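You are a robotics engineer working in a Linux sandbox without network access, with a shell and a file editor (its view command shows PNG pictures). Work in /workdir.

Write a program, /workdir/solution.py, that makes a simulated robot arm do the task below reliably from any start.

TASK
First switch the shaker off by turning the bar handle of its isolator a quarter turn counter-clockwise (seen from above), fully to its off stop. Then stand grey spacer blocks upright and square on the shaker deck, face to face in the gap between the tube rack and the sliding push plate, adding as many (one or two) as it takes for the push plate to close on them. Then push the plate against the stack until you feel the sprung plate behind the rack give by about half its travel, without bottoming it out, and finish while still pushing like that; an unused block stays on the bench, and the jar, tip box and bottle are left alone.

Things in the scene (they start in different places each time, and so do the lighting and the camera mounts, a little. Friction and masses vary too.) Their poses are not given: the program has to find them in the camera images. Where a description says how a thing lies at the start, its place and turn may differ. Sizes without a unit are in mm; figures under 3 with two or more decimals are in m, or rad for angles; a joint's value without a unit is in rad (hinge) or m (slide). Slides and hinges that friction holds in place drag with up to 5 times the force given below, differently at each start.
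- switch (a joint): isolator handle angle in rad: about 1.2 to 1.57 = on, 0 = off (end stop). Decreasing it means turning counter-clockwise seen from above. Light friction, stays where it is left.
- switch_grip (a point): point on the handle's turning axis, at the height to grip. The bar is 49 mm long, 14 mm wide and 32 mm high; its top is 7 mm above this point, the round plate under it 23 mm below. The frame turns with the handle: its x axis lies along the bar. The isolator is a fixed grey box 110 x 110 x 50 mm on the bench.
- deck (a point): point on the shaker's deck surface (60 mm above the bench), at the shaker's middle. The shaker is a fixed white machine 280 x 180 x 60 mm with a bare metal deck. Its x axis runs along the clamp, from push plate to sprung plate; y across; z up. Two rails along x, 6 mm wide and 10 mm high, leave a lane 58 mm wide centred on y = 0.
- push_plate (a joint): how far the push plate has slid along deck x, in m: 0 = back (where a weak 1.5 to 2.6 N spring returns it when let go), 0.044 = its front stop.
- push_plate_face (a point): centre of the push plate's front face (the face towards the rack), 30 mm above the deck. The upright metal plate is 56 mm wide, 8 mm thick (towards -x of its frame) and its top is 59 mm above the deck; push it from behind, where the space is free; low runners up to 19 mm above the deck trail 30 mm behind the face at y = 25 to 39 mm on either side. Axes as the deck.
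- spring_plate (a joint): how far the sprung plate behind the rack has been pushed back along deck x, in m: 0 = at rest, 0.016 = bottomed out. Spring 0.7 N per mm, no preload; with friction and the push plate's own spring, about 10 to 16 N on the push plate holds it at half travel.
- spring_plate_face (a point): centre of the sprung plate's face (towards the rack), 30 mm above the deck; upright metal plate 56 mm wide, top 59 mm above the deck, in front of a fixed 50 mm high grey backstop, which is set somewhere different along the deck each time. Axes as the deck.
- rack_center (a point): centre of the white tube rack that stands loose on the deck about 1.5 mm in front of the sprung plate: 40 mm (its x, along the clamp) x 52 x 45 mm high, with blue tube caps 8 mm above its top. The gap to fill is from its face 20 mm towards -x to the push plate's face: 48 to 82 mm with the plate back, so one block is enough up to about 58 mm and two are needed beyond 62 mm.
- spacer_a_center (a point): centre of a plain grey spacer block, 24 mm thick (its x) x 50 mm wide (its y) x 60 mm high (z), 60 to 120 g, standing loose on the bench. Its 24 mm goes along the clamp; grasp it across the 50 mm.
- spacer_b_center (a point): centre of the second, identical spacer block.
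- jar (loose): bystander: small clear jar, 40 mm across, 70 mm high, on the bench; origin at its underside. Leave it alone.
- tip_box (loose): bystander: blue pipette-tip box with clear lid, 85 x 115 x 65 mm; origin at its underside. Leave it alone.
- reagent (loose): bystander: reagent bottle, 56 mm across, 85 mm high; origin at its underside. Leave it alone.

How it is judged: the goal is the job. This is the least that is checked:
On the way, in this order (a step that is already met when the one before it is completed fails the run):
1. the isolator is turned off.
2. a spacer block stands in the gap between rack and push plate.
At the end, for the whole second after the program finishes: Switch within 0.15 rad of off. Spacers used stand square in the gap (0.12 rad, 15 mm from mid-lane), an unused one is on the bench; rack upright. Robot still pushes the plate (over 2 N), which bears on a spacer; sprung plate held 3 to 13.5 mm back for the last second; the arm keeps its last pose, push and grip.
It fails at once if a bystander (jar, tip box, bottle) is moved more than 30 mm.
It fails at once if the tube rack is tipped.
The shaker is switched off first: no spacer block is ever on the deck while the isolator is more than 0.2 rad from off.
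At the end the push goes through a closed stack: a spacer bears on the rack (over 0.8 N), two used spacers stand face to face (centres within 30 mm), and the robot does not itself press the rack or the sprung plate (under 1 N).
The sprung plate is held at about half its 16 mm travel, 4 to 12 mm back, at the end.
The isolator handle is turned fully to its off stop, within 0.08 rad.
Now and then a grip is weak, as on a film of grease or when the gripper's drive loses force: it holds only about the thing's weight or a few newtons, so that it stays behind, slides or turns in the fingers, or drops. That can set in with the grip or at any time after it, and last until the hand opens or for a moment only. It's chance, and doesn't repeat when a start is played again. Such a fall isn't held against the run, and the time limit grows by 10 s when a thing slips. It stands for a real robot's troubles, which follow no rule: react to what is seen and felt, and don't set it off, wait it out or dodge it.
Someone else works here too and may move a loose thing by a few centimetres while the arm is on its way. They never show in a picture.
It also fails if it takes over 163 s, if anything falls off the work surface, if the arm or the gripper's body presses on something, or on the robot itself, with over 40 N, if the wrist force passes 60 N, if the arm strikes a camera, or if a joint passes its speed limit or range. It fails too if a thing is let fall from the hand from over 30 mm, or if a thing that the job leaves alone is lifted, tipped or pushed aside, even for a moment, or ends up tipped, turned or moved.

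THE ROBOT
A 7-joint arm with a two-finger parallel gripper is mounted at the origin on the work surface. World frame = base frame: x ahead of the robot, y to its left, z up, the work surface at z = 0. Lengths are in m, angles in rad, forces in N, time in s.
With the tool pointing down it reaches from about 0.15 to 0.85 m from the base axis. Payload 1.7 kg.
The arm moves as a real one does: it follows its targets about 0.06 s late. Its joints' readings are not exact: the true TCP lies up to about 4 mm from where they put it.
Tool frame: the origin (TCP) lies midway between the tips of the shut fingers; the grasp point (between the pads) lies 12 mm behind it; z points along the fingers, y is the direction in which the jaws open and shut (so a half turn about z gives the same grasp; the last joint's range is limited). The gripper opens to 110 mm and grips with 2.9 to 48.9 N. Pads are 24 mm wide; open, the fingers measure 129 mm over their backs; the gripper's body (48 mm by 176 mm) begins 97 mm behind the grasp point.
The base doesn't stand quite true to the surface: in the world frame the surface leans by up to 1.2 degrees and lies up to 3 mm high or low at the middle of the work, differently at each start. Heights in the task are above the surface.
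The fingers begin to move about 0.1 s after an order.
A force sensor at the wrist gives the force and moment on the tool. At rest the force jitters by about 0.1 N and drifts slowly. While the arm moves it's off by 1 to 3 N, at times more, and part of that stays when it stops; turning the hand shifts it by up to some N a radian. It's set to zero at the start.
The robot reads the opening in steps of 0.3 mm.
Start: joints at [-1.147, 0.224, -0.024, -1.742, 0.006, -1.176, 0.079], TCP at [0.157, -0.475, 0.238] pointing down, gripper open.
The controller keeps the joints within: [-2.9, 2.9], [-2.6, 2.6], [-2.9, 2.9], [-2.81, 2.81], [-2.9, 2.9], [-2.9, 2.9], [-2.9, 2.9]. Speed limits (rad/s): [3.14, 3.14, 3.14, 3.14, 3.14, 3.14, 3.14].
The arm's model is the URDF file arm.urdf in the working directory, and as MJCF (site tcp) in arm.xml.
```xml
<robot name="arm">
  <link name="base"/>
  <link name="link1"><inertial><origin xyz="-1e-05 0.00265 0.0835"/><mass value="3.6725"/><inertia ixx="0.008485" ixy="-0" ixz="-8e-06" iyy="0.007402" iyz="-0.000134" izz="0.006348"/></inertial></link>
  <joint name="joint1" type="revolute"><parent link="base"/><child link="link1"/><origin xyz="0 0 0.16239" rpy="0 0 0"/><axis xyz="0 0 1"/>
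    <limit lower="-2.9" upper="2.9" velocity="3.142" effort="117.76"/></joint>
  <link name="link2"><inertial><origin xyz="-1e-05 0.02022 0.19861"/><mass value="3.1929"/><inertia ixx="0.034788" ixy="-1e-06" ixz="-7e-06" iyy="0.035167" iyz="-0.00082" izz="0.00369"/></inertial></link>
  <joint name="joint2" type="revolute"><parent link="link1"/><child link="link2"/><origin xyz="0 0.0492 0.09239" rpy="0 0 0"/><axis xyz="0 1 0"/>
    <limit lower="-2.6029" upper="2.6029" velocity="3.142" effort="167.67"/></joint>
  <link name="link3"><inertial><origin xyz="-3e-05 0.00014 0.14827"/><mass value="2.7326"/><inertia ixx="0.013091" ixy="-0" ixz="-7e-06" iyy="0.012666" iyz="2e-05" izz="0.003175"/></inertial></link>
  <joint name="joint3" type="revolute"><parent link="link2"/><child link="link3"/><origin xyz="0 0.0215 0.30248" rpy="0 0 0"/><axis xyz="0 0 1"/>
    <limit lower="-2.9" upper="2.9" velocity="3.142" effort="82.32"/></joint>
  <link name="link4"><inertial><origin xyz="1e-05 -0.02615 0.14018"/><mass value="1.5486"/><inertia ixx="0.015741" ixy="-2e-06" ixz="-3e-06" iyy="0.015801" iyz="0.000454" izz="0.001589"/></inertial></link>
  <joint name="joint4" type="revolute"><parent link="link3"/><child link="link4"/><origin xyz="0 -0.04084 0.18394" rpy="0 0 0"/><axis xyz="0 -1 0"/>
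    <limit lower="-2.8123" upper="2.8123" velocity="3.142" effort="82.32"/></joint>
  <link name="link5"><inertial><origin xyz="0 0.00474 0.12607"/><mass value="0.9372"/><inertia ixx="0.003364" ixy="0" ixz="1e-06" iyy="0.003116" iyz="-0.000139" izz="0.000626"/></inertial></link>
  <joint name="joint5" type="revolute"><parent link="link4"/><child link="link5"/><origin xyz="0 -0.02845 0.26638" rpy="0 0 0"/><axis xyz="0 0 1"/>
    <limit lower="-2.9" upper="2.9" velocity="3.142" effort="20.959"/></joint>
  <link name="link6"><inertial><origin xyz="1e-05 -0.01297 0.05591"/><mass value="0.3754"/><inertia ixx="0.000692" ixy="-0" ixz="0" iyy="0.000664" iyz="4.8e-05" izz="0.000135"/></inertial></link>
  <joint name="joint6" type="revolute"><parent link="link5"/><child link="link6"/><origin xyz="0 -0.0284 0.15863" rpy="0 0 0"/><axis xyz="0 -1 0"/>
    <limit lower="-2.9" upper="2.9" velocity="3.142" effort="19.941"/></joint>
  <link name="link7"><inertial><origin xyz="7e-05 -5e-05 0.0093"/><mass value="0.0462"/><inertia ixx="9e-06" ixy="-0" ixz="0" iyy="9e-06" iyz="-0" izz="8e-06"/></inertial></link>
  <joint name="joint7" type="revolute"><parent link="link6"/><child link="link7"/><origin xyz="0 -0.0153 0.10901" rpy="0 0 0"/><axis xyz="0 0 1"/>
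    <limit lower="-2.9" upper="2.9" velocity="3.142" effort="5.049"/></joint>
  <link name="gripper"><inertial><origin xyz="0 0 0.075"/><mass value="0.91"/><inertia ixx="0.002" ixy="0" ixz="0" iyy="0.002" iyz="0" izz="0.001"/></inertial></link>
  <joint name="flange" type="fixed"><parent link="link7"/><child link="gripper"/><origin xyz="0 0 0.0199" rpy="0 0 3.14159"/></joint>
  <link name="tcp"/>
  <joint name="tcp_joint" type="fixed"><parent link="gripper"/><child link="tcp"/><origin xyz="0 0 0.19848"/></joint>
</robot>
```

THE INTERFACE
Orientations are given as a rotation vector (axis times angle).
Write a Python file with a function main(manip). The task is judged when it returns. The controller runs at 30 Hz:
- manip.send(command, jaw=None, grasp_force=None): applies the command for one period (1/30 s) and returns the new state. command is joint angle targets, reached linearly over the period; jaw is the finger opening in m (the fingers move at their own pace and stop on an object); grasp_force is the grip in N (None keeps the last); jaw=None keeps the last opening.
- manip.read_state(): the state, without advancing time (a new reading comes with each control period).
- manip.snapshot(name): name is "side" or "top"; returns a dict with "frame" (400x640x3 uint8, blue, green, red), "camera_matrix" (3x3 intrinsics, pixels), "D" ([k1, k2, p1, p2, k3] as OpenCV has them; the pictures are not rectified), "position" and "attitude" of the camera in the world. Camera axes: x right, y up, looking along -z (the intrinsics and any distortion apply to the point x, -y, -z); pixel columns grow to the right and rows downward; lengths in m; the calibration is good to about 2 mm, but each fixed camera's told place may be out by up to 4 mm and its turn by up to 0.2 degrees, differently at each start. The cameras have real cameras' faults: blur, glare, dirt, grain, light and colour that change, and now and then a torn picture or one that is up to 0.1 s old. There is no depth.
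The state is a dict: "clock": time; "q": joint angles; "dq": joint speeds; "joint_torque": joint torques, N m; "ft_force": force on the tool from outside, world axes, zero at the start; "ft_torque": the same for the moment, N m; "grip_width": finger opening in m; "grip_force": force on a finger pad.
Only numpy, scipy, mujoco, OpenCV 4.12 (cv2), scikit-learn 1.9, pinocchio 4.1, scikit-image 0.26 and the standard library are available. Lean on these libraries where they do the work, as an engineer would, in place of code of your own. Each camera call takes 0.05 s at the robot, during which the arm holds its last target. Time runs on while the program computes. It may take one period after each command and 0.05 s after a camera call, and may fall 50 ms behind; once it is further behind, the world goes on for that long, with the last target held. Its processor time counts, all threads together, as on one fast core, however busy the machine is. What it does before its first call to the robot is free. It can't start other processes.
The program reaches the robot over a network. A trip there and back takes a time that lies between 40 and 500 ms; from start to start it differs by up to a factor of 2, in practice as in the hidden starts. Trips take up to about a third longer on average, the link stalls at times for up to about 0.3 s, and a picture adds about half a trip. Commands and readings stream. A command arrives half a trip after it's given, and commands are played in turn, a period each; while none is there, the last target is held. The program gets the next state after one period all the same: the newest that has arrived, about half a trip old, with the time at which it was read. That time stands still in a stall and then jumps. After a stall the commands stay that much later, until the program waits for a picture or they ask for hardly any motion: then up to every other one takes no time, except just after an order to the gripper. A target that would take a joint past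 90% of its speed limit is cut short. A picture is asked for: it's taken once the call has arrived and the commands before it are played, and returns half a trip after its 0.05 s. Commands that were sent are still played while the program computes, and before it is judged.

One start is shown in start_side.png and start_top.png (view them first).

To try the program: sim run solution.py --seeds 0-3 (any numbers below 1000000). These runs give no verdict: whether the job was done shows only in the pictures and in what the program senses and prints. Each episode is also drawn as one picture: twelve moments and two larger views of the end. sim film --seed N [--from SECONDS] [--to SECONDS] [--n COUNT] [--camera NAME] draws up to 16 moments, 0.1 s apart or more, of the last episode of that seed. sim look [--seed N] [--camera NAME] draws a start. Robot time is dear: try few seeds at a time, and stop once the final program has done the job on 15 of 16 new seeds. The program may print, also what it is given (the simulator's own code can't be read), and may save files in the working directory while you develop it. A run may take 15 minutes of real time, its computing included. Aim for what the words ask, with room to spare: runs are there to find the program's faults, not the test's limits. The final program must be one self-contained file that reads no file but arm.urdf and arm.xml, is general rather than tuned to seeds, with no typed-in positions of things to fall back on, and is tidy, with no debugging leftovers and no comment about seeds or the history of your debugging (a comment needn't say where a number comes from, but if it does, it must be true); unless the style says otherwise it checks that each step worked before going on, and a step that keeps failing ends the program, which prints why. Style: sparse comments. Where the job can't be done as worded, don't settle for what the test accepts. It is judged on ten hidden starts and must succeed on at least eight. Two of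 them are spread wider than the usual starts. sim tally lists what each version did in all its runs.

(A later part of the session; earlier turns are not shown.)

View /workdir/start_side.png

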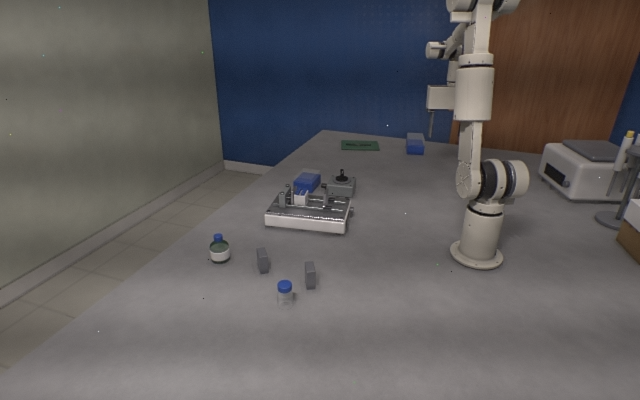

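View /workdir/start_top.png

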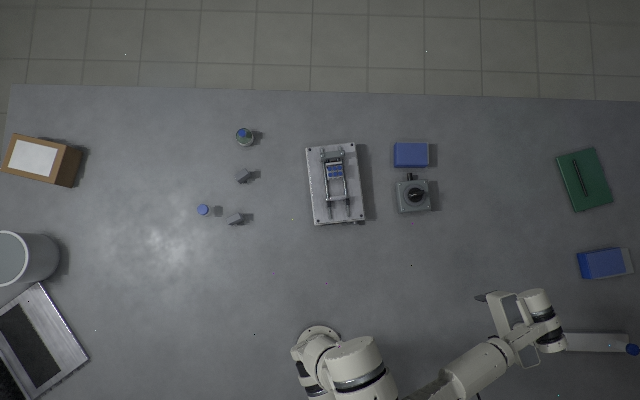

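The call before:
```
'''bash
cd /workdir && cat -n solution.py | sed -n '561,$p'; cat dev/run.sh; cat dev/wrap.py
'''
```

```text
   561	PAD = 0.024
   562	LEAN = np.pi / 4
   563	PLATE_TRAVEL = 0.044
   564	RACK_PLAY = 0.0015
   565	SPRING_RATE = 700.0
   566	RACK_DRAG = 0.7
   567	HALF_TRAVEL = 0.008
   568	
   569	
   570	def retry(step, times, recover=None):
   571	    for attempt in range(times):
   572	        try:
   573	            if attempt and recover:
   574	                recover()
   575	            return step()
   576	        except Failure as failure:
   577	            if attempt == times - 1:
   578	                raise
   579	            print(f"Trying again: {failure}")
   580	
   581	
   582	class Job:
   583	    def __init__(self, manip):
   584	        self.manip, self.arm = manip, Arm(manip)
   585	        self.top = self.side = self.deck = self.isolator = self.rack = None
   586	        self.offset = np.zeros(3)  # from where the cameras see a thing to where the arm finds it
   587	        self.blocks, self.bystanders = [], np.zeros((0, 3))
   588	        self.untouched = self.reference = None  # pictures and bench blocks: at first, and when last in order
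   589	        self.stack = []  # deck x of the blocks standing in the gap
   590	        self.held = self.doubted = None
   591	
   592	    def run(self):
   593	        retry(self.find_fixtures, 3)
   594	        retry(self.switch_off, 4, self.look)
   595	        retry(self.find_blocks, 3, self.look)
   596	        retry(self.feel_clamp, 3, self.look)
   597	        retry(self.clamp, 7, self.recover)
   598	
   599	    def clamp(self):
   600	        for _ in range(8):
   601	            if len(self.stack) >= self.needed and not any(block.on_deck for block in self.blocks):
   602	                return self.push()
   603	            self.handle_block()
   604	            if len(self.stack) == 2:
   605	                return self.push()
   606	            self.look()
   607	            self.track_blocks(search_deck=False)
   608	        raise Failure("the blocks keep ending up out of place")
   609	
   610	    def recover(self):
   611	        if self.held and not self.arm.wait_for(self.dropped, 0.7):
   612	            self.set_aside(self.free_spots(self.held, 0.08)[0])
   613	        self.held = None
   614	        self.look()
   615	        self.track_blocks(search_deck=True)
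   616	
   617	    @property
   618	    def lane(self):
   619	        return Frame(self.deck.origin + self.offset, self.deck.yaw)
   620	
   621	    @property
   622	    def gap(self):
   623	        return self.rack - 0.020 - PLATE_FACE
   624	
   625	    @property
   626	    def gap_end(self):
   627	        return min([self.rack - 0.020] + [x - BLOCK[0] / 2 for x in self.stack])
   628	
   629	    @property
   630	    def needed(self):
   631	        return 1 if self.gap < 0.0595 else 2
   632	
   633	    def go(self, point, yaw, until=None):
   634	        """Rise, then travel upright to above `point`."""
   635	        arm = self.arm
   636	        if arm.pose[2] < TRAVEL_HEIGHT - 0.005 and arm.move(np.r_[arm.pose[:2], TRAVEL_HEIGHT], until=until):
   637	            return True
   638	        if abs(arm.pose[4]) > 0.01 and arm.move(tilt=0.0, until=until):
   639	            return True
   640	        return arm.move(np.r_[point[:2], max(point[2], TRAVEL_HEIGHT)], yaw, until=until)
   641	
   642	    def lower(self, point, speed=0.1):
   643	        """Go down to `point`, ending clear of the surface: a finger that opens or shuts on it would jam."""
   644	        arm = self.arm
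   645	        blocked, touching = arm.feels(UP, 10), arm.feels(UP, 3.5)
   646	        if not arm.move(point, speed=speed, until=blocked):
   647	            arm.settle(blocked)
   648	        if blocked() and arm.tip[2] > point[2] + 0.006:
   649	            arm.move(arm.tip + 0.03 * UP)
   650	            raise Failure("the fingers met something on the way down")
   651	        if touching():
   652	            print('DBG touched', arm.tip[2] - point[2])
   653	            arm.move(np.r_[point[:2], arm.tip[2] + 0.004])
   654	
   655	    # ------------------------------------------------------------ looking
   656	
   657	    def picture(self, name, count=1):
   658	        shift = self.side.shift if name == "side" and self.side else (0, 0)
   659	        return View([self.manip.snapshot(name) for _ in range(count)], shift)
   660	
   661	    def look(self):
   662	        self.go(LOOKOUT, 0.0)
   663	        self.top, self.side = self.picture("top", 2), self.picture("side")
   664	
   665	    @property
   666	    def views(self):
   667	        return [(self.top, 0.4), (self.side, 0.6)]
   668	
   669	    def find_fixtures(self):
   670	        self.top, self.side = self.picture("top", 2), self.picture("side", 2)
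   671	        self.deck = find_deck(self.top)
   672	        self.rack, blueness = find_rack(self.top, self.deck)
   673	        if blueness < 0.1 or not 0.043 < self.gap < 0.087:
   674	            raise Failure("the shaker and its rack are not to be seen")
   675	        self.side.shift += align_side(self.side, self.deck, self.rack)
   676	        self.isolator = find_isolator(self.top, self.side, self.deck)
   677	        print(f"gap {self.gap * 1000:.1f} mm: {self.needed} block(s)")
   678	
   679	    def bench_places(self):
   680	        self.bystanders = find_bystanders(self.top, self.deck)
   681	        places = workspace(0, 0.005).reshape(-1, 3)
   682	        for view in (self.top, self.side):
   683	            places = places[view.sample(view.busy, places + 0.02 * UP) > 0.011]
   684	        places = places[self.room(places, []) > 0.008]
   685	        return np.vstack([places + dz * UP for dz in (-0.004, 0.003)])  # the bench is not quite level
   686	
   687	    def standing_blocks(self):
   688	        blocks = search_blocks(self.views, self.bench_places(), BLOCK, 24)
   689	        for block in blocks:
   690	            block.score -= off_grey(self.top, self.side, block)
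   691	        print('DBG first', [(b.centre, round(b.score, 2)) for b in distinct(blocks, self.side)[:4]])
   692	        return [block for block in distinct(blocks, self.side) if block.score > 0.3][:2]
   693	
   694	    def find_blocks(self):
   695	        self.blocks = self.standing_blocks()
   696	        if len(self.blocks) < self.needed:
   697	            raise Failure("too few spacer blocks are to be seen")
   698	        self.untouched = self.reference = self.views, [replace(block) for block in self.blocks]
   699	
   700	    def track_blocks(self, search_deck):
   701	        """Find the blocks outside the stack: where they were last seen, or wherever the pictures have changed."""
   702	        earlier, known = self.reference
   703	        found = []
   704	        for old, size in itertools.product([b for b in known + self.blocks if not b.on_deck], RESTS):
   705	            places = plane_grid(old.foot, 0.008, 0.008, 0.004).reshape(-1, 3)
   706	            found += search_blocks(self.views, places, size, 1)
   707	            found[-1].score += 0.02 * (old in self.blocks and old.size is size) - 0.05
   708	        regions = [self.bench_places()]
   709	        if search_deck:
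   710	            regions.append(self.deck.world(plane_grid(0, 0.135, 0.085, 0.004).reshape(-1, 3)))
   711	        changes = [(view, change(view, old)) for (view, _), (old, _) in zip(self.views, earlier)]
   712	        for places in regions:
   713	            for view, changed in changes:
   714	                places = places[view.sample(changed, places + 0.02 * UP) > 0.012] if len(places) else places
   715	            for size in RESTS:
   716	                found += search_blocks(self.views, places, size, 6, earlier)
   717	        if len(distinct([block for block in found if block.score > 0.28], self.side)) + len(self.stack) < 2:
   718	            found += self.standing_blocks()
   719	        for block in found:
   720	            block.score += 0.02 * block.upright - 0.06 * self.behind_shaker(block)
   721	            if block.on_deck:
   722	                # The clamp hides edges, but a block changes the bare deck's look from above.
   723	                block.score += min(0.1, self.top.sample(changes[0][1], block.centre[None])[0])
   724	        stacked = self.deck.world(np.outer(self.stack, [1, 0, 0]) + BLOCK[2] / 2 * UP)
   725	        found = distinct([b for b in found if (np.linalg.norm(stacked - b.centre, axis=1) > 0.02).all()], self.side)
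   726	        print('DBG track', [(b.centre, b.size[2], round(b.score, 2)) for b in found[:4]])
   727	        self.blocks = [block for block in found if block.score > 0.23][:2 - len(self.stack)]
   728	        if sum(not block.on_deck for block in self.blocks) + len(self.stack) == 2:
   729	            self.reference = self.views, [replace(block) for block in self.blocks]
   730	
   731	    def behind_shaker(self, block):
   732	        """Whether what the side camera seems to show of a block on the bench could be something on the deck."""
   733	        pixel = self.side.project(block.centre)
   734	        ray = self.deck.local(np.array([self.side.unproject(pixel, z) for z in (0.05, 0.08, 0.11)]))
   735	        return not block.on_deck and (np.abs(ray[:, :2]) < [0.14, 0.09]).all(axis=1).any()
   736	
   737	    def check_unmoved(self, block):
   738	        """With the hand above the block, see in the side picture that nobody has rearranged things."""
   739	        now = self.picture("side")
   740	        views, steps = [(now, 1)], [0.002, 0, 0.002, 0.1]
   741	        seen, before = climb(lambda p: block_score([(self.side, 1)], p, block.size), block.pose, steps, (1, 0.5, 0.25))
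   742	        pose, score = climb(lambda p: block_score(views, p, block.size), seen, steps, (1, 0.5, 0.25))
   743	        places = plane_grid(block.foot, 0.06, 0.06, 0.005).reshape(-1, 3)
   744	        rivals = [b.score for b in search_blocks(views, places, block.size, 2, [(self.side, 1)])
   745	                  if np.linalg.norm(now.project(b.centre) - now.project(pose[:3])) > 1.5]
   746	        new_blue = cv2.GaussianBlur(now.blue - self.side.blue.clip(0), (0, 0), 2)
   747	        new_blue = now.sample(new_blue, places + 0.04 * UP).max()
   748	        print('DBG still', np.linalg.norm((pose - seen)[:3]), before, score, rivals, new_blue)
   749	        rival = max(rivals, default=0)
   750	        doubt = np.linalg.norm((pose - seen)[:3]) > 0.0035 or score < 0.45 * before or rival > 0.34 or new_blue > 0.2
   751	        # The same doubt twice over means that the hand itself spoils the picture.
   752	        repeated = self.doubted is not None and np.linalg.norm(self.doubted - block.centre) < 0.005
   753	        if rival > max(score, 0.3) or (doubt and not repeated):
   754	            self.doubted = block.centre.copy()
   755	            raise Failure("something has been moved")
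   756	
   757	    # ------------------------------------------------------------ isolator
   758	
   759	    def handle_angle(self):
   760	        return 0.7 + wrap(self.isolator.yaw - bar_yaw(self.top, self.side, self.isolator.origin) - 0.7, np.pi)
   761	
   762	    def switch_off(self):
   763	        self.turn_handle()
   764	        self.look()
   765	        left = self.handle_angle()
   766	        if not -0.5 < left < 0.3:
   767	            raise Failure(f"the handle is seen {left:.2f} rad from off")
   768	        print(f"isolator at its stop, seen {left:.2f} rad from off")
   769	
   770	    def turn_handle(self):
   771	        arm, knob = self.arm, self.isolator.origin
   772	        off = nearest_yaw(self.isolator.yaw, bearing(knob) + 0.7)
   773	        start = off - np.clip(self.handle_angle(), 0.1, 1.55)
   774	        arm.jaw = 0.06
   775	        self.go(knob + self.offset, start)
   776	        self.lower(knob + self.offset + (BAR_TOP - 0.016) * UP, speed=0.15)
   777	        zero, stopped = arm.wrench(5)[5], False
   778	        tips, yaws, drags = [], [], []
   779	        if 0.011 < arm.close(30) < 0.02:
   780	            for _ in range(8):
   781	                arm.give_way()
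   782	            while arm.pose[3] < off + 0.25 and arm.width < 0.02 and not stopped:
   783	                arm.give_way(np.clip(3 * (off - 0.05 - arm.pose[3]), 0.15, 0.8))
   784	                torque = zero - arm.wrench()[5]
   785	                if arm.width < 0.015:
   786	                    tips.append(arm.tip)
   787	                    yaws.append(arm.tip_yaw)
   788	                if wrap(off - arm.tip_yaw) > 0.12 or not drags:
   789	                    drags.append(torque)
   790	                else:
   791	                    stopped = torque > np.percentile(drags, 80) + 0.25 and arm.width < 0.016
   792	            print('DBG drag', np.percentile(drags, 80), torque, wrap(off - arm.tip_yaw), arm.width)
   793	        arm.set_jaw(arm.width + 0.012)
   794	        if len(yaws) > 2 and np.ptp(np.unwrap(yaws)) > 0.8:
   795	            # The jaws were centred on the axis at every angle, which locates it in the arm's own frame.
   796	            across = rot_z(np.array(yaws))[:, :2, 1]
   797	            self.offset[:2] = np.linalg.lstsq(across, (across * (tips - knob)[:, :2]).sum(axis=1))[0]
   798	            print('DBG offset', self.offset)
   799	        if not stopped:
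   800	            raise Failure("the handle's off stop was not felt")
   801	
   802	    # ------------------------------------------------------------ room to work
   803	
   804	    def room(self, points, blocks, on_deck=False):
   805	        """Horizontal distance from each point to the nearest thing that stands on the bench or deck."""
   806	        points = np.reshape(points, (-1, 3))
   807	        discs = np.vstack([[0, 0, 0.25], self.bystanders] + [block.discs() for block in blocks])
   808	        room = (cdist(points[:, :2], discs[:, :2]) - discs[:, 2]).min(axis=1)
   809	        boxes = [(self.deck, 0, [0.143, 0.09]), (self.isolator, 0, [0.06, 0.06])]
   810	        if on_deck:
   811	            boxes = [(self.deck, PLATE_FACE - 0.004, [0.004, 0.028]), (self.deck, self.rack, [0.02, 0.026]),
   812	                     (self.deck, self.rack + 0.048, [0.028, 0.042])]
   813	            boxes += [(self.deck, x, BLOCK[:2] / 2) for x in self.stack]
   814	        for frame, x, half in boxes:
   815	            beyond = np.abs(frame.local(points)[:, :2] - [x, 0]) - half
   816	            room = np.minimum(room, np.linalg.norm(beyond.clip(0), axis=1) + beyond.max(axis=1).clip(None, 0))
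   817	        return room
   818	
   819	    def others(self, block):
   820	        return [other for other in self.blocks if other is not block]
   821	
   822	    def finger_room(self, block, axis):
   823	        """Free space behind the fingers when they close on the block along its own x (0) or y (1)."""
   824	        reach = block.size[axis] / 2 + FINGER
   825	        backs = np.array([[side * reach, t, 0] for side in (-1, 1) for t in (-PAD / 2, 0, PAD / 2)])
   826	        backs = Frame(block.centre, block.yaw).world(backs[:, [axis, 1 - axis, 2]])
< truncated lines 267-282 >
   843	        yaw = nearest_yaw(yaw + np.pi / 2, bearing(centre))
   844	        for yaw, side in itertools.product((yaw, yaw - np.copysign(np.pi, yaw - bearing(centre))), (-1, 1)):
   845	            room = self.room(Frame(centre, yaw).world(hand * side), self.others(block)).min()
   846	            if room > 0.005 and self.arm.can_lean(centre, yaw, side * LEAN):
   847	                return yaw, side * LEAN
   848	        return None
   849	
   850	    # ------------------------------------------------------------ handling blocks
   851	
   852	    def handle_block(self):
   853	        """Take the next step towards a full stack and an otherwise empty deck."""
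   854	        strays = [block for block in self.blocks if block.on_deck]
   855	        if strays:
   856	            block = max(strays, key=lambda b: self.deck.local(b.centre)[0])
   857	            return self.reseat(block) if self.fits_stack(block) else self.relocate(block)
   858	        if not self.blocks:
   859	            raise Failure("no spacer block is to be seen")
   860	        block = max(self.blocks, key=lambda b: b.upright + 10 * min(self.finger_room(b, 1), 0.025) + b.score)
   861	        if not block.upright:
   862	            return self.stand_up(block)
   863	        if self.finger_room(block, 0) < 0.012 and self.finger_room(block, 1) > self.finger_room(block, 0):
   864	            return self.relocate(block)
   865	        self.pick(block)
   866	        self.place()
   867	
   868	    def hover(self, block, axis, yaw):
   869	        point = block.centre + self.offset
   870	        self.arm.jaw = self.opening(block, axis)
   871	        self.go(point, yaw)
   872	        self.arm.move(np.r_[point[:2], HOVER_HEIGHT + block.on_deck * 0.04])
   873	        self.check_unmoved(block)
   874	
   875	    def grasp(self, block, axis):
   876	        point = block.foot + self.offset + max(block.size[2] / 2, 0.017) * UP
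   877	        self.lower(point)
   878	        width = self.arm.close(30)
   879	        if not -0.003 < width - block.size[axis] < (0.025 if block.on_deck else 0.003):
   880	            self.arm.set_jaw(width + 0.015)
   881	            raise Failure(f"the fingers closed to {width * 1000:.0f} mm, not {block.size[axis] * 1000:.0f} mm")
   882	        self.held = block
   883	        block.grip_width, block.grip_height = width, self.arm.pose[2] - block.foot[2]
   884	
   885	    def release(self):
   886	        self.arm.jaw, self.held = self.held.grip_width + 0.02, None
   887	        self.arm.wait(0.4)
   888	
   889	    def dropped(self):
   890	        return self.arm.width < self.held.grip_width - 0.004
   891	
   892	    def check_held(self):
   893	        if self.dropped():
   894	            raise Failure("the block slipped from the fingers")
   895	
   896	    def land(self, surface):
   897	        """Lower the held block until it stands. The grip is light, so it slides rather than being forced down."""
   898	        arm, height = self.arm, surface + self.held.grip_height
   899	        self.check_held()
   900	        arm.grip = 7
   901	        arm.settle()
   902	        touching = arm.feels(UP, 4)
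   903	
   904	        def done():
   905	            return touching() or self.dropped()
   906	
   907	        if not arm.move(np.r_[arm.pose[:2], min(arm.pose[2], height + 0.04)], speed=0.035, until=done):
   908	            if not arm.wait_for(done, 0.3):
   909	                arm.creep((height - 0.014 - arm.pose[2]) * UP, 0.011, done)
   910	        contact = arm.tip[2]
   911	        arm.move(np.r_[arm.pose[:2], contact])
   912	        arm.grip = 20
   913	        print('DBG land', contact - height, touching())
   914	        self.check_held()
   915	        if contact > height + 0.036:
   916	            raise Failure("the block met something on the way down")
   917	
   918	    def set_aside(self, spot, yaw=None, tilt=None):
   919	        """Stand the held block on the bench at `spot`."""
   920	        block = self.held
   921	        bench = 0.0 if block.on_deck else block.foot[2]
   922	        if not self.go(spot + self.offset, yaw, until=self.dropped):
   923	            self.arm.move(np.r_[self.arm.pose[:2], bench + block.grip_height + 0.07], tilt=tilt, until=self.dropped)
   924	        self.land(bench)
   925	        self.release()
   926	        block.centre = spot + (bench + block.size[2] / 2) * UP
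   927	
   928	    def relocate(self, block):
   929	        axis = max((0, 1), key=lambda axis: self.finger_room(block, axis))
   930	        if self.finger_room(block, axis) < 0.001:
   931	            raise Failure("there is no room to grasp a block")
   932	        self.hover(block, axis, nearest_yaw(block.yaw + np.pi / 2 * (1 - axis), bearing(block.centre)))
   933	        self.grasp(block, axis)
   934	        self.move_to_open_bench(axis)
   935	
   936	    def move_to_open_bench(self, axis):
   937	        """Set the held block down with its long side across the arm's reach, where it can be stood up if need be."""
   938	        block = self.held
   939	        spots = self.free_spots(block, 0.1)
   940	        spot = next((s for s in spots if block.upright or self.lean_for(block, s + 0.015 * UP, bearing(s))), spots[0])
   941	        self.set_aside(spot, nearest_yaw(bearing(spot) + np.pi / 2 * (1 - axis), self.arm.pose[3]))
   942	
   943	    def stand_up(self, block):
   944	        """Grasp a toppled block with the hand leaning one way, and set it down leaning the other."""
   945	        lean = self.lean_for(block, block.centre, block.yaw)
   946	        if not lean or self.finger_room(block, 0) < 0.012:
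   947	            return self.relocate(block)
   948	        yaw, tilt = lean
   949	        for spot, turn in itertools.product(self.free_spots(block, 0.11), (-np.pi / 2, np.pi / 2)):
   950	            if self.arm.can_lean(spot + 0.03 * UP, bearing(spot) + turn, -tilt):
   951	                break
   952	        else:
   953	            raise Failure("there is nowhere to stand a toppled block up")
   954	        self.hover(block, 0, yaw)
   955	        self.arm.move(tilt=tilt)
   956	        self.grasp(block, 0)
   957	        block.centre, block.size, block.grip_height = block.foot + BLOCK[2] / 2 * UP, BLOCK, BLOCK[2] / 2
   958	        self.set_aside(spot, bearing(spot) + turn, -tilt)
   959	
   960	    def pick(self, block):
   961	        """Take the block across its width. A first grip across its thickness centres it for that."""
   962	        arm = self.arm
   963	        wide = nearest_yaw(block.yaw, self.deck.yaw)
   964	        turn = np.copysign(np.pi / 2, bearing(block.centre) - wide)
   965	        self.hover(block, 0, wide + turn)
   966	        self.grasp(block, 0)
   967	        if self.finger_room(block, 1) < 0.018:
   968	            block.yaw = wide = self.deck.yaw
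   969	            self.set_aside(self.free_spots(block, 0.08)[0], wide + turn)
   970	        else:
   971	            self.release()
   972	        arm.move(np.r_[arm.pose[:2], HOVER_HEIGHT])
   973	        arm.jaw = self.opening(block, 1)
   974	        arm.move(yaw=wide)
   975	        self.grasp(block, 1)
   976	
   977	    def place(self):
   978	        """Stand the held block in the middle of what is left of the gap, coming in from the side."""
   979	        arm, lane = self.arm, self.lane
   980	        middle, above = (PLATE_FACE + self.gap_end) / 2, TRAVEL_HEIGHT - DECK_HEIGHT
   981	        beside = lane.world([middle, np.copysign(0.08, lane.local(arm.pose[:3])[1]), above])
   982	        if not self.go(beside, lane.yaw, until=self.dropped):
   983	            arm.move(lane.world([middle, 0, above]), speed=0.15, until=self.dropped)
   984	        self.land(lane.origin[2])
   985	        self.seat()
   986	
   987	    def seat(self):
   988	        """Let go of the block in the gap; the first of two goes up against the rack to leave room."""
   989	        arm, lane = self.arm, self.lane
   990	        if len(self.stack) + 1 < self.needed:
   991	            arm.shift(0.003 * UP)
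   992	            arm.move(lane.world([self.rack - 0.019 - BLOCK[0] / 2, 0, lane.local(arm.pose[:3])[2]]), speed=0.04)
   993	            arm.shift(-0.003 * UP)
   994	        self.stack.append(lane.local(arm.pose[:3])[0])
   995	        self.release()
   996	
   997	    def fits_stack(self, block):
   998	        x, y, _ = self.deck.local(block.centre)
   999	        return (len(self.stack) < self.needed and block.upright and PLATE_FACE < x < self.gap_end
  1000	                and abs(y) < 0.025 and abs(wrap(block.yaw - self.deck.yaw, np.pi)) < 0.35)
  1001	
  1002	    def reseat(self, block):
  1003	        """Square up a block that fell into the gap."""
  1004	        arm, lane = self.arm, self.lane
  1005	        x, y, _ = self.deck.local(block.centre)
  1006	        x = np.clip(x, PLATE_FACE + PAD / 2 + 0.003, self.gap_end - PAD / 2 - 0.002)
  1007	        block.centre = self.deck.world([x, y, BLOCK[2] / 2])
  1008	        arm.jaw = 0.085
  1009	        self.go(block.centre + self.offset, lane.yaw)
  1010	        self.grasp(block, 1)
  1011	        if block.grip_width > BLOCK[1] + 0.005:
  1012	            block.size = RESTS[1]
  1013	            return self.move_to_open_bench(1)
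  1014	        arm.shift(0.014 * UP)
  1015	        arm.move(lane.world([x, 0, BLOCK[2] / 2 + 0.014]))
  1016	        self.land(lane.origin[2])
  1017	        self.seat()
  1018	
  1019	    # ------------------------------------------------------------ clamp
  1020	
  1021	    def feel_clamp(self):
  1022	        """Locate the lane for the arm: sideways by gripping the push plate, lengthways by touching its face."""
  1023	        arm, (ahead, left, _) = self.arm, rot_z(self.deck.yaw).T
  1024	        plate = self.lane.world([PLATE_FACE - 0.004, 0, 0.040])
  1025	        arm.jaw = 0.088
  1026	        self.go(plate, self.deck.yaw)
  1027	        self.lower(plate)
  1028	        arm.close(15)
  1029	        for _ in range(10):
  1030	            arm.give_way()
  1031	        across, width = self.lane.local(arm.tip)[1], arm.width
  1032	        arm.set_jaw(0.07)
  1033	        if abs(width - 0.056) > 0.002:
  1034	            raise Failure("the fingers did not close on the push plate")
  1035	        self.offset += across * left
  1036	        arm.move(self.lane.world([PLATE_FACE + 0.022, 0, 0.040]))
  1037	        arm.set_jaw(0.034)
  1038	        touched = arm.creep(-0.025 * ahead, 0.008, arm.feels(ahead, 4))
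  1039	        if touched:
  1040	            self.offset += (self.lane.local(arm.tip)[0] - PAD / 2 - PLATE_FACE) * ahead
  1041	        arm.move(self.lane.world([PLATE_FACE + 0.018, 0, 0.040]))
  1042	        print('DBG offset', self.offset, width)
  1043	        if not touched:
  1044	            raise Failure("the push plate's face was not felt")
  1045	
  1046	    def push(self):
  1047	        arm, ahead = self.arm, rot_z(self.deck.yaw)[:, 0]
  1048	        behind = self.lane.world([PLATE_FACE - 0.008 - PAD / 2, 0, 0.028])
  1049	        closed = self.gap - len(self.stack) * BLOCK[0] + RACK_PLAY
  1050	        trace = []
  1051	
  1052	        def travel():
  1053	            return (arm.tip - behind) @ ahead
  1054	
  1055	        def force():
  1056	            return (zero - arm.wrench()[:3]) @ ahead
  1057	
  1058	        def jammed():
  1059	            trace.append((travel(), force()))
  1060	            return force() > 20
  1061	
  1062	        def advance(to, speed):
  1063	            length = to - (arm.pose[:3] - behind) @ ahead
  1064	            return arm.creep(length * ahead, speed, jammed, linger=0.7)
  1065	
  1066	        def give_up(reason):
  1067	            arm.move(behind - 0.012 * ahead, speed=0.05)
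  1068	            self.stack, self.reference = [], self.untouched
  1069	            raise Failure(reason)
  1070	
  1071	        arm.jaw, arm.grip = 0.02, 20
  1072	        self.go(behind - 0.012 * ahead, self.deck.yaw)
  1073	        self.lower(behind - 0.012 * ahead)
  1074	        zero = arm.wrench(5)[:3]
  1075	        if advance(closed - 0.006, 0.012) or advance(closed + 0.005, 0.005):
  1076	            give_up("the push plate jammed")
  1077	        sliding = np.median([f for x, f in trace if closed - 0.007 < x < closed - 0.0025])
  1078	
  1079	        def give():
  1080	            return (force() - sliding - RACK_DRAG) / SPRING_RATE
  1081	
  1082	        felt = travel() - give()
  1083	        print('DBG closed', closed, felt, give(), sliding)
  1084	        if give() < 0.0005 or abs(felt - closed) > 0.005:
  1085	            give_up("the sprung plate was not felt where the stack should close")
  1086	        # Friction blurs where the spring starts, so the measured gap has an equal say.
  1087	        closed = (closed + felt) / 2
  1088	        target = min(closed + HALF_TRAVEL, PLATE_TRAVEL - 0.0007)
  1089	        for _ in range(4):
  1090	            if target - travel() > 0.0003 and arm.creep((target - travel()) * ahead, 0.005, jammed, linger=0.8):
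  1091	                give_up("the push plate jammed")
  1092	        print('DBG', [(round(x * 1e3, 1), round(f, 1)) for x, f in np.array(trace).tolist()[::8]])
  1093	        if not 0.004 < give() < 0.012:
  1094	            give_up(f"the push of {force():.1f} N does not match half travel")
  1095	        print(f"holding {force():.1f} N: the sprung plate is back {(travel() - closed) * 1000:.1f} mm "
  1096	              f"by travel, {give() * 1000:.1f} mm by force")
  1097	
  1098	
  1099	def main(manip):
  1100	    try:
  1101	        Job(manip).run()
  1102	    except Failure as failure:
  1103	        print(f"Stopped: {failure}")
cat solution.py dev/wrap.py $2 > dev/trial.py
sim run dev/trial.py --seeds $1 > /tmp/o.txt; cat /tmp/o.txt | tee -a dev/all.txt
awk '/^seed [0-9]+: /{s=$2; sub(":","",s)} /data\/run_/{system("mv "$1" data/r"s".pkl")}' /tmp/o.txt


import pickle, sys, time, os, builtins
_main = main
class Rec:
    def __init__(s,m): s.m=m; s.log=[]; s.shots=[]; s.clock=0
    def read_state(s): return s.m.read_state()
    def tag(s):
        f=sys._getframe(2); n=[]
        while f:
            if isinstance(f.f_locals.get('self'),Job): n.append(f.f_code.co_name)
            f=f.f_back
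        n=[x for x in n if x not in('go','lower')]
        return n[0] if n else ''
    def send(s,q,jaw=None,grasp_force=None):
        st=s.m.send(q,jaw=jaw,grasp_force=grasp_force); s.clock=st['clock']; s.log.append((s.tag(),np.array(q),jaw,grasp_force,st)); return st
    def snapshot(s,n):
        x=s.m.snapshot(n); s.shots.append((s.tag(),n,s.clock,x)); return x
def main(m):
    m=Rec(m); np.set_printoptions(precision=4,suppress=True,legacy='1.25')
    globals()['print']=lambda *a: builtins.print('%.1f'%m.clock,*a)
    try: _main(m); m.snapshot('side'); m.snapshot('top')
    finally:
        n='data/run_%d_%d.pkl'%(time.time(),os.getpid()); pickle.dump((m.log,m.shots),open(n,'wb')); builtins.print(n)
```

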